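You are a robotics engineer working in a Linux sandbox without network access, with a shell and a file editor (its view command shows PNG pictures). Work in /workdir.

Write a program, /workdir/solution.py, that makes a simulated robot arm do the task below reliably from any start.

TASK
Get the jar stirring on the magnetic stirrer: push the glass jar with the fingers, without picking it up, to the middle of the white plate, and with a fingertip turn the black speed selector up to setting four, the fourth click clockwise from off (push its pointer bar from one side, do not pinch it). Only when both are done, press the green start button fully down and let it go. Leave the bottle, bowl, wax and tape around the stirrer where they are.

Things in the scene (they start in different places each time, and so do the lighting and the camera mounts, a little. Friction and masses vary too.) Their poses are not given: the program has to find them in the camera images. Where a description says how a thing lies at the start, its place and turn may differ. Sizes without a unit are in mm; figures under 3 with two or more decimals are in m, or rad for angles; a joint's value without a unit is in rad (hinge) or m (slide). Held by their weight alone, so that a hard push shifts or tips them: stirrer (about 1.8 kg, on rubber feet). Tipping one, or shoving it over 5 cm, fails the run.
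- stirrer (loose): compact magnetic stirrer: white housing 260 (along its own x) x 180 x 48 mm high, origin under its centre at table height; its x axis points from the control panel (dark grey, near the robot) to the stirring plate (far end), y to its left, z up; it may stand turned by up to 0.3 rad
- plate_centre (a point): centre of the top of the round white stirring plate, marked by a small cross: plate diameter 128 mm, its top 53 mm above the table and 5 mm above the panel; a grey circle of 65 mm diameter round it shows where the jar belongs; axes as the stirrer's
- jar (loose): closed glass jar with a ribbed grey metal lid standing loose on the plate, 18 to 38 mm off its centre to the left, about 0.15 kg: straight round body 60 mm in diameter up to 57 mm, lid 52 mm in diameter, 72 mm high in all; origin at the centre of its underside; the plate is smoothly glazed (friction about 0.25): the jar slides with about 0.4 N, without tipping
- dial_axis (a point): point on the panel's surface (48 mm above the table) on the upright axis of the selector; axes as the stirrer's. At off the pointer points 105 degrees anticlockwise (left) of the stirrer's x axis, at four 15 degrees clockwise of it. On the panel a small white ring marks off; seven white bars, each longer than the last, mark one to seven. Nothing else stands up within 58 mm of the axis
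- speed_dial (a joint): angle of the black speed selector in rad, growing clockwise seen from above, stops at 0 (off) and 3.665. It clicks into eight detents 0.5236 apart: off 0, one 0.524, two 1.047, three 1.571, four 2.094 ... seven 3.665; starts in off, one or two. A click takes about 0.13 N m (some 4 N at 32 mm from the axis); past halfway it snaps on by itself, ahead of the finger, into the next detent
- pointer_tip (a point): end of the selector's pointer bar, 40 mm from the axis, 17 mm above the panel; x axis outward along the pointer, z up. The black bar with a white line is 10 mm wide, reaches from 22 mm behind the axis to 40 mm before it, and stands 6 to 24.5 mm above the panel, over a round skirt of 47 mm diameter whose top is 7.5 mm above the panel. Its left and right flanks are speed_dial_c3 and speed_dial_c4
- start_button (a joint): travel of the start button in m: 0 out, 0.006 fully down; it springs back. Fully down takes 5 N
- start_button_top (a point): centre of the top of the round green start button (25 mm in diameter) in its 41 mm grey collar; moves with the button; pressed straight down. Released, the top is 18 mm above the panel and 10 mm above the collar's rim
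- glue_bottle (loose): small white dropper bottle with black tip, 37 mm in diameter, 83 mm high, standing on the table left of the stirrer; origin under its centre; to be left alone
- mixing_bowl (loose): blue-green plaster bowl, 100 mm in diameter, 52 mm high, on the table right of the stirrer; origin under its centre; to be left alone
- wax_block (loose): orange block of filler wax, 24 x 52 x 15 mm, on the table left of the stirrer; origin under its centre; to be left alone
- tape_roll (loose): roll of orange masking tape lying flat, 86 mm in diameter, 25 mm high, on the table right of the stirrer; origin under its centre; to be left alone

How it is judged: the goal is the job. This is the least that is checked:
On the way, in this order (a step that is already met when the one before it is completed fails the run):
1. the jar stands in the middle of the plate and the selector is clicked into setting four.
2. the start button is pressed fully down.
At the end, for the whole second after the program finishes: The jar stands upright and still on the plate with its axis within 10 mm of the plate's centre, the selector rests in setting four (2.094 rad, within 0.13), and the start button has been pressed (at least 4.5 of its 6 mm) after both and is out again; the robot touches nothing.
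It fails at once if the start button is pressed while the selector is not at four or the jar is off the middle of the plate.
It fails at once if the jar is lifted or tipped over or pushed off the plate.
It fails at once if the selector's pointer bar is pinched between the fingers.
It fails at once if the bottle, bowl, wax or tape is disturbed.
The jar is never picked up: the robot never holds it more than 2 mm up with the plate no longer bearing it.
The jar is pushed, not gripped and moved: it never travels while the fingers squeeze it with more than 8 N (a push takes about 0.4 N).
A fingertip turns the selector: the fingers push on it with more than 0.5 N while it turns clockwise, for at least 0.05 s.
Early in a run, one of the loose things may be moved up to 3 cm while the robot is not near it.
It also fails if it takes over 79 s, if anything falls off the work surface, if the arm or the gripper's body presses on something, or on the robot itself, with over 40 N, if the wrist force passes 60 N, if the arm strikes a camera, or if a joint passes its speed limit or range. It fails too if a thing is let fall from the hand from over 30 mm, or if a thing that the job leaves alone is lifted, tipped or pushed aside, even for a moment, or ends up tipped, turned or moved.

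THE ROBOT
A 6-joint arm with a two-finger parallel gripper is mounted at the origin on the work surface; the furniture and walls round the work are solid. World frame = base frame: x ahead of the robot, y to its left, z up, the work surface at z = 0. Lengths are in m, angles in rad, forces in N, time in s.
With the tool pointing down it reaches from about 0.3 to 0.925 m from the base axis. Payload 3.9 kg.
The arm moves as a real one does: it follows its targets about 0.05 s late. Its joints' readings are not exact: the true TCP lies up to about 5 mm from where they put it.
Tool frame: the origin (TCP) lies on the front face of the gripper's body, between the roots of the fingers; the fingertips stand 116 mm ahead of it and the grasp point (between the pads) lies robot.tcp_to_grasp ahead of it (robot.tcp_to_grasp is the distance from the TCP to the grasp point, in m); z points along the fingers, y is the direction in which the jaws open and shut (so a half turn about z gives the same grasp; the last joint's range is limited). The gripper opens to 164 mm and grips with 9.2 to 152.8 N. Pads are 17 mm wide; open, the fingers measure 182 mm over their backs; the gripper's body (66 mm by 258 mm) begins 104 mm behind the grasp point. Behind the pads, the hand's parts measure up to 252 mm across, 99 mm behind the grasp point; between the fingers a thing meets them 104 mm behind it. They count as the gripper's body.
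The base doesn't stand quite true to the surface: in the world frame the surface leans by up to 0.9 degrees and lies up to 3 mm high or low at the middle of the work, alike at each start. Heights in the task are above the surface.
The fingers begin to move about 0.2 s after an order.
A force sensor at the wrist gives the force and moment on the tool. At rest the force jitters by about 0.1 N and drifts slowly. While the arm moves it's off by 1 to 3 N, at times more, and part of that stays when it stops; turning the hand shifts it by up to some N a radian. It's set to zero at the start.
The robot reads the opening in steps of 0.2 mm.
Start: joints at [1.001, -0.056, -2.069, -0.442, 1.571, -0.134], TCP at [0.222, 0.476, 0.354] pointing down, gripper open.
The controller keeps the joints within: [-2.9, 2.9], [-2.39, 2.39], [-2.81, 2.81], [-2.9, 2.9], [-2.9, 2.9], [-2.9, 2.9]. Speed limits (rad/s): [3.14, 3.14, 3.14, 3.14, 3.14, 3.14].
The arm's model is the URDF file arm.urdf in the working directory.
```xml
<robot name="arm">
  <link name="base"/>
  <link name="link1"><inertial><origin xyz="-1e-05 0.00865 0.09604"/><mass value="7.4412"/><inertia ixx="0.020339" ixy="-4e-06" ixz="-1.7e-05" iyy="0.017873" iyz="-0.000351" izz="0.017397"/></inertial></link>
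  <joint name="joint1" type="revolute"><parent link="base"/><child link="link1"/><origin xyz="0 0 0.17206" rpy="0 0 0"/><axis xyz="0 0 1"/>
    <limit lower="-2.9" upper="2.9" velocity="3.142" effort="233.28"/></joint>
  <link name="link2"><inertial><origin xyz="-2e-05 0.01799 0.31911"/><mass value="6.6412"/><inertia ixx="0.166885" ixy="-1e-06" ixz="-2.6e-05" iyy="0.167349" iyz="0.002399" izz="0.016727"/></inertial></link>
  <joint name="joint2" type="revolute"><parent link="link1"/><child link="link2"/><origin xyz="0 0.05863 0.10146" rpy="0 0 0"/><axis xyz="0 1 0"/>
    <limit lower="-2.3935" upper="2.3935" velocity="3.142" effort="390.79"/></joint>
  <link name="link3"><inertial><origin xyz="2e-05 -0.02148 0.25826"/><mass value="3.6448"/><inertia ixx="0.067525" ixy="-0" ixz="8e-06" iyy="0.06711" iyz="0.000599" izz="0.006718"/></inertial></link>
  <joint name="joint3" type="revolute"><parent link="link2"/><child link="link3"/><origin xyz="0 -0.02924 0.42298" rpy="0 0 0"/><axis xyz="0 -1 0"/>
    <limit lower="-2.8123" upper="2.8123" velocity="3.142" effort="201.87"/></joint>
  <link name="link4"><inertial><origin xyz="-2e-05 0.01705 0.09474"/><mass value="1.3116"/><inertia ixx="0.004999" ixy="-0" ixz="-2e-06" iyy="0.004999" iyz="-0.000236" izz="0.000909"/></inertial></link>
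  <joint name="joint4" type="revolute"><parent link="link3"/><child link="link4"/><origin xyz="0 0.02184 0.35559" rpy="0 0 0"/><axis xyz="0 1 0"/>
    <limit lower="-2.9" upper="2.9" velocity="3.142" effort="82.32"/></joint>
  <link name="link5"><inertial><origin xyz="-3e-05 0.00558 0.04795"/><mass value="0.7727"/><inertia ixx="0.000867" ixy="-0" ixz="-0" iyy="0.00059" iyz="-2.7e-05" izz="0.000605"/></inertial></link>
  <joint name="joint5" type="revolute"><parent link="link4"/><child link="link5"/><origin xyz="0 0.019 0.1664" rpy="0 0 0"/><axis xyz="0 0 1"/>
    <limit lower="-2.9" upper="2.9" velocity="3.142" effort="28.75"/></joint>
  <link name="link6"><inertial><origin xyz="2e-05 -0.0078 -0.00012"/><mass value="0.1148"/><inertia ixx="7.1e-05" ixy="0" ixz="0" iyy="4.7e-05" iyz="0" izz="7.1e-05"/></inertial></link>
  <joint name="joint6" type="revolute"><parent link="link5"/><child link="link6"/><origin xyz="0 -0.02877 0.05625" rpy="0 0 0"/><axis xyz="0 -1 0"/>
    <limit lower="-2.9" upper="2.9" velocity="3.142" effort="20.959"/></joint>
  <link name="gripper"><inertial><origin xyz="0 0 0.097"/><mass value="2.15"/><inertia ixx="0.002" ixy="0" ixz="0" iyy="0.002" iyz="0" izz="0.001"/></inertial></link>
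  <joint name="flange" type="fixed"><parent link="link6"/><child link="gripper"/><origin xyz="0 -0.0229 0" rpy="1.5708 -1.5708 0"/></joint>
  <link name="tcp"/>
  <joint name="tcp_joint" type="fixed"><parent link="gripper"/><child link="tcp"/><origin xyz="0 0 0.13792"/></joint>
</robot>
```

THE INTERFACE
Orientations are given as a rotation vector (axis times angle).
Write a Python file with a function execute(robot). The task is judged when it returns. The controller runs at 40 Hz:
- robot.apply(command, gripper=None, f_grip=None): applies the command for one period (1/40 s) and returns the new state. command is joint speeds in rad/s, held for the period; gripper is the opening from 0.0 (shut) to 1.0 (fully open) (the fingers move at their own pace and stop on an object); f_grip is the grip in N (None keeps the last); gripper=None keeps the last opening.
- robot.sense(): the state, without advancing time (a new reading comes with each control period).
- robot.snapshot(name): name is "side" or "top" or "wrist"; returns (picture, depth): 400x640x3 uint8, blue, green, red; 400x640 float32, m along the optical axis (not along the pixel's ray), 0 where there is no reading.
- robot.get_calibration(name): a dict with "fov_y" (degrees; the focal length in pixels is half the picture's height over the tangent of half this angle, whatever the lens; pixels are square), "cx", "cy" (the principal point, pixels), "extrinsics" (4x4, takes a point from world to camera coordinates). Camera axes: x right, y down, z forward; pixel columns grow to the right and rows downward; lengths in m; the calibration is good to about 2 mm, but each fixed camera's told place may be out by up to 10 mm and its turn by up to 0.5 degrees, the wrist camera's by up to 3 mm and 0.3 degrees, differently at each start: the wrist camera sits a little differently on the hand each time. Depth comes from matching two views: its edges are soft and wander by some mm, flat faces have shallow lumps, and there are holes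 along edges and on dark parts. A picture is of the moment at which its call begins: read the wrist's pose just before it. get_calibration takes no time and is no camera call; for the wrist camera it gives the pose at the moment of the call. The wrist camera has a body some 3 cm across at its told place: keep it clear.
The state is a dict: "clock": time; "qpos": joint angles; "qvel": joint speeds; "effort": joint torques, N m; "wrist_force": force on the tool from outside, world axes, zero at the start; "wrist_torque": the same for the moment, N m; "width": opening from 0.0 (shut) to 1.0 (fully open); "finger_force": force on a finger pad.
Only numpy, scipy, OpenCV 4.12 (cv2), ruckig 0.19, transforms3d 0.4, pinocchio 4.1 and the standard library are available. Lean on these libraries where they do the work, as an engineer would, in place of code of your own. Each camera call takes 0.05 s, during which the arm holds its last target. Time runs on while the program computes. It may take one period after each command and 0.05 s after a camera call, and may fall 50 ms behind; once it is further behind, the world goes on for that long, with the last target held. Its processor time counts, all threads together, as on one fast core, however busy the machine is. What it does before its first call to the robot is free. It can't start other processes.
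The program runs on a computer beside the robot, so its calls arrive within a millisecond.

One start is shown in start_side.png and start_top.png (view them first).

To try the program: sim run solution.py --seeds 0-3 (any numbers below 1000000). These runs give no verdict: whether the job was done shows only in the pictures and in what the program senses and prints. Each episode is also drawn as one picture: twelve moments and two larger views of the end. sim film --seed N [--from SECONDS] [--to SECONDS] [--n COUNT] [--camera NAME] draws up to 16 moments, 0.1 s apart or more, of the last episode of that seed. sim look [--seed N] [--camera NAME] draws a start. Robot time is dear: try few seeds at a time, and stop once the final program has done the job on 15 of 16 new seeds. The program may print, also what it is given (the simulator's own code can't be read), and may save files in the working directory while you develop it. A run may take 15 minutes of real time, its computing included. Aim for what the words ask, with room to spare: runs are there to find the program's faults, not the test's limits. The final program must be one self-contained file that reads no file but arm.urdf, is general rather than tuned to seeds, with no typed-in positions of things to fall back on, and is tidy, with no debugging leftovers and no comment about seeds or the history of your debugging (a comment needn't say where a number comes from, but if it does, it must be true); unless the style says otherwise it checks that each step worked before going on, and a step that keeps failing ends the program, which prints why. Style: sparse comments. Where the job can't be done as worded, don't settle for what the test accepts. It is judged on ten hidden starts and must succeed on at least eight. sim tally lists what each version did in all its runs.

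View /workdir/start_side.png

View /workdir/start_top.png

```bash
cd /workdir; ls -la; sim --help; cat arm.urdf | head -60; nproc; python3 --version
```

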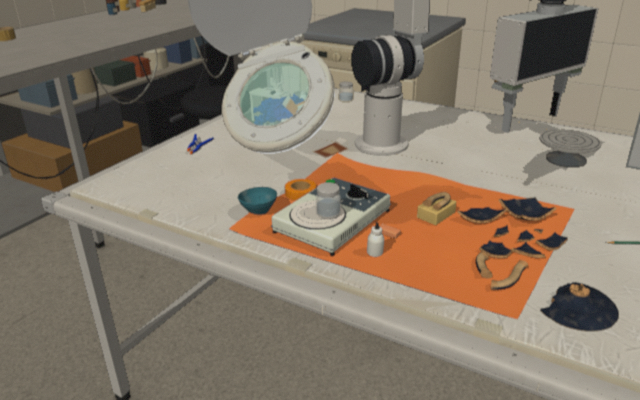

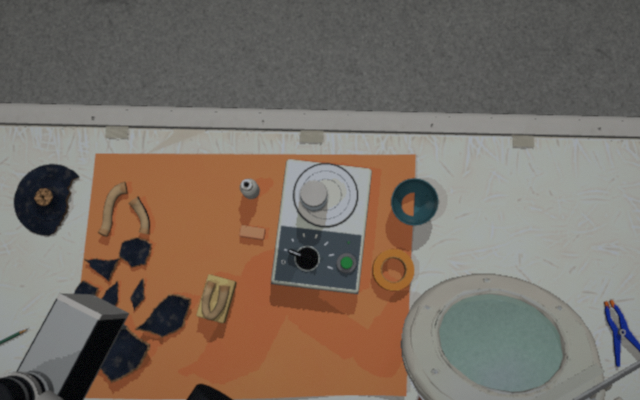

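```text
total 688
drwxr-xr-x  3 agent agent   4096 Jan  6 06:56 .
drwxr-xr-x 23 root  root    4096 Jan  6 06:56 ..
-rw-r--r--  1 agent agent   3058 Jan  1  1970 arm.urdf
drwxr-xr-x  2 agent agent   4096 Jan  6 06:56 pics
-rw-r--r--  1 agent agent 372229 Jan  1  1970 start_side.png
-rw-r--r--  1 agent agent 312643 Jan  1  1970 start_top.png
usage: sim [-h] {run,look,film,tally} ...

positional arguments:
  {run,look,film,tally}

options:
  -h, --help            show this help message and exit
<robot name="arm">
  <link name="base"/>
  <link name="link1"><inertial><origin xyz="-1e-05 0.00865 0.09604"/><mass value="7.4412"/><inertia ixx="0.020339" ixy="-4e-06" ixz="-1.7e-05" iyy="0.017873" iyz="-0.000351" izz="0.017397"/></inertial></link>
  <joint name="joint1" type="revolute"><parent link="base"/><child link="link1"/><origin xyz="0 0 0.17206" rpy="0 0 0"/><axis xyz="0 0 1"/>
    <limit lower="-2.9" upper="2.9" velocity="3.142" effort="233.28"/></joint>
  <link name="link2"><inertial><origin xyz="-2e-05 0.01799 0.31911"/><mass value="6.6412"/><inertia ixx="0.166885" ixy="-1e-06" ixz="-2.6e-05" iyy="0.167349" iyz="0.002399" izz="0.016727"/></inertial></link>
  <joint name="joint2" type="revolute"><parent link="link1"/><child link="link2"/><origin xyz="0 0.05863 0.10146" rpy="0 0 0"/><axis xyz="0 1 0"/>
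    <limit lower="-2.3935" upper="2.3935" velocity="3.142" effort="390.79"/></joint>
  <link name="link3"><inertial><origin xyz="2e-05 -0.02148 0.25826"/><mass value="3.6448"/><inertia ixx="0.067525" ixy="-0" ixz="8e-06" iyy="0.06711" iyz="0.000599" izz="0.006718"/></inertial></link>
  <joint name="joint3" type="revolute"><parent link="link2"/><child link="link3"/><origin xyz="0 -0.02924 0.42298" rpy="0 0 0"/><axis xyz="0 -1 0"/>
    <limit lower="-2.8123" upper="2.8123" velocity="3.142" effort="201.87"/></joint>
  <link name="link4"><inertial><origin xyz="-2e-05 0.01705 0.09474"/><mass value="1.3116"/><inertia ixx="0.004999" ixy="-0" ixz="-2e-06" iyy="0.004999" iyz="-0.000236" izz="0.000909"/></inertial></link>
  <joint name="joint4" type="revolute"><parent link="link3"/><child link="link4"/><origin xyz="0 0.02184 0.35559" rpy="0 0 0"/><axis xyz="0 1 0"/>
    <limit lower="-2.9" upper="2.9" velocity="3.142" effort="82.32"/></joint>
  <link name="link5"><inertial><origin xyz="-3e-05 0.00558 0.04795"/><mass value="0.7727"/><inertia ixx="0.000867" ixy="-0" ixz="-0" iyy="0.00059" iyz="-2.7e-05" izz="0.000605"/></inertial></link>
  <joint name="joint5" type="revolute"><parent link="link4"/><child link="link5"/><origin xyz="0 0.019 0.1664" rpy="0 0 0"/><axis xyz="0 0 1"/>
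    <limit lower="-2.9" upper="2.9" velocity="3.142" effort="28.75"/></joint>
  <link name="link6"><inertial><origin xyz="2e-05 -0.0078 -0.00012"/><mass value="0.1148"/><inertia ixx="7.1e-05" ixy="0" ixz="0" iyy="4.7e-05" iyz="0" izz="7.1e-05"/></inertial></link>
  <joint name="joint6" type="revolute"><parent link="link5"/><child link="link6"/><origin xyz="0 -0.02877 0.05625" rpy="0 0 0"/><axis xyz="0 -1 0"/>
    <limit lower="-2.9" upper="2.9" velocity="3.142" effort="20.959"/></joint>
  <link name="gripper"><inertial><origin xyz="0 0 0.097"/><mass value="2.15"/><inertia ixx="0.002" ixy="0" ixz="0" iyy="0.002" iyz="0" izz="0.001"/></inertial></link>
  <joint name="flange" type="fixed"><parent link="link6"/><child link="gripper"/><origin xyz="0 -0.0229 0" rpy="1.5708 -1.5708 0"/></joint>
  <link name="tcp"/>
  <joint name="tcp_joint" type="fixed"><parent link="gripper"/><child link="tcp"/><origin xyz="0 0 0.13792"/></joint>
</robot>4
Python 3.13.15
```

```bash
cd /workdir; sim run --help; sim look --help; sim film --help; sim tally; ls pics; python3 -c "import matplotlib; print(matplotlib.__version__)"
```

```bash
cd /workdir; mkdir -p dev; cat > dev/probe0.py <<'E'
import numpy as np, pickle
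def execute(robot):
    s=robot.sense(); print(s, robot.tcp_to_grasp, [a for a in dir(robot) if a[0]!='_'])
    out={}
    for n in ("side","top","wrist"):
        c=robot.get_calibration(n); im,d=robot.snapshot(n); out[n]=(c,im,d)
        print(n,c, np.linalg.inv(c['extrinsics']))
    out['s']=s
    pickle.dump(out,open('/workdir/dev/p0.pkl','wb'))
E
sim run dev/probe0.py --seeds 0; ls dev pics
```

```text
usage: sim run [-h] [--seeds SEEDS] [--film] program

positional arguments:
  program

options:
  -h, --help     show this help message and exit
  --seeds SEEDS
  --film
usage: sim look [-h] [--seed SEED] [--camera CAMERA]

options:
  -h, --help       show this help message and exit
  --seed SEED
  --camera CAMERA
usage: sim film [-h] [--seed SEED] [--from START] [--to STOP] [--n N]
                [--camera CAMERA]

options:
  -h, --help       show this help message and exit
  --seed SEED
  --from START
  --to STOP
  --n N
  --camera CAMERA
no runs yet
Traceback (most recent call last):
  File "<string>", line 1, in <module>
    import matplotlib; print(matplotlib.__version__)
    ^^^^^^^^^^^^^^^^^
ModuleNotFoundError: No module named 'matplotlib'
```

```text
seed 0: ran (1.45 s)
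  peaks (forces smoothed over 0.04 s; joint_speed as a share of its limit): {'wrist_N': 0.05, 'joint_speed': 0.0}
  printed:
    {'clock': 0.0, 'qpos': array([ 1.00078724, -0.05624443, -2.06951264, -0.44137164,  1.57080279,
           -0.13423776]), 'qvel': array([ 9.24620705e-04, -1.08591763e-03, -1.43647595e-03, -1.01612249e-03,
           -1.93486850e-03, -6.80926358e-05]), 'effort': array([-1.40479213e-01, -3.18220863e+01,  2.94005509e+01, -7.80072913e+00,
           -2.35517712e-02,  5.37495484e-03]), 'wrist_force': array([0., 0., 0.]), 'wrist_torque': array([-5.19305724e-05, -7.30679744e-04,  4.41995776e-04]), 'finger_force': 0.0, 'width': 1.0001889552602705} 0.1042 ['Unreachable', 'apply', 'get_calibration', 'sense', 'snapshot', 'tcp_to_grasp']
    side {'fov_y': 39.01077402243867, 'cx': 321.5118154140823, 'cy': 201.20616632575718, 'extrinsics': array([[-0.50123492,  0.86529572,  0.00518327,  0.18100468],
           [ 0.40865549,  0.24199103, -0.88002331, -0.17513758],
           [-0.76273471, -0.43898024, -0.47490221,  1.79888238],
           [ 0.        ,  0.        ,  0.        ,  1.        ]])} [[-0.50123492  0.40865549 -0.76273471  1.53436684]
     [ 0.86529572  0.24199103 -0.43898024  0.67543297]
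     [ 0.00518327 -0.88002331 -0.47490221  0.69922986]
     [ 0.          0.          0.          1.        ]]
    top {'fov_y': 33.83178150787108, 'cx': 327.9876175836553, 'cy': 198.94818037550127, 'extrinsics': array([[-2.34432866e-04, -9.99909453e-01, -1.34547482e-02,
             1.28705183e-01],
           [-9.88233580e-01,  2.28958521e-03, -1.52935114e-01,
             5.54853953e-01],
           [ 1.52952072e-01,  1.32605810e-02, -9.88144635e-01,
             1.29863692e+00],
           [ 0.00000000e+00,  0.00000000e+00,  0.00000000e+00,
             1.00000000e+00]])} [[-2.34432866e-04 -9.88233580e-01  1.52952072e-01  3.49726273e-01]
     [-9.99909453e-01  2.28958521e-03  1.32605810e-02  1.10202464e-01]
     [-1.34547482e-02 -1.52935114e-01 -9.88144635e-01  1.36982945e+00]
     [ 0.00000000e+00  0.00000000e+00  0.00000000e+00  1.00000000e+00]]
    wrist {'fov_y': 71.08281239509932, 'cx': 326.10936399491897, 'cy': 205.11121828736597, 'extrinsics': array([[ 9.06581257e-01, -4.22030885e-01, -5.97672278e-04,
            -1.84506617e-02],
           [-4.10100385e-01, -8.81285465e-01,  2.34848042e-01,
             4.78874295e-01],
           [-9.96398470e-02, -2.12663728e-01, -9.72031913e-01,
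             5.99532465e-01],
           [ 0.00000000e+00,  0.00000000e+00,  0.00000000e+00,
             1.00000000e+00]])} [[ 9.06581257e-01 -4.10100385e-01 -9.96398470e-02  2.72850880e-01]
     [-4.22030885e-01 -8.81285465e-01 -2.12663728e-01  5.41737016e-01]
     [-5.97672278e-04  2.34848042e-01 -9.72031913e-01  4.70290971e-01]
     [ 0.00000000e+00  0.00000000e+00  0.00000000e+00  1.00000000e+00]]
1 run
dev:
p0.pkl
probe0.py

pics:
```

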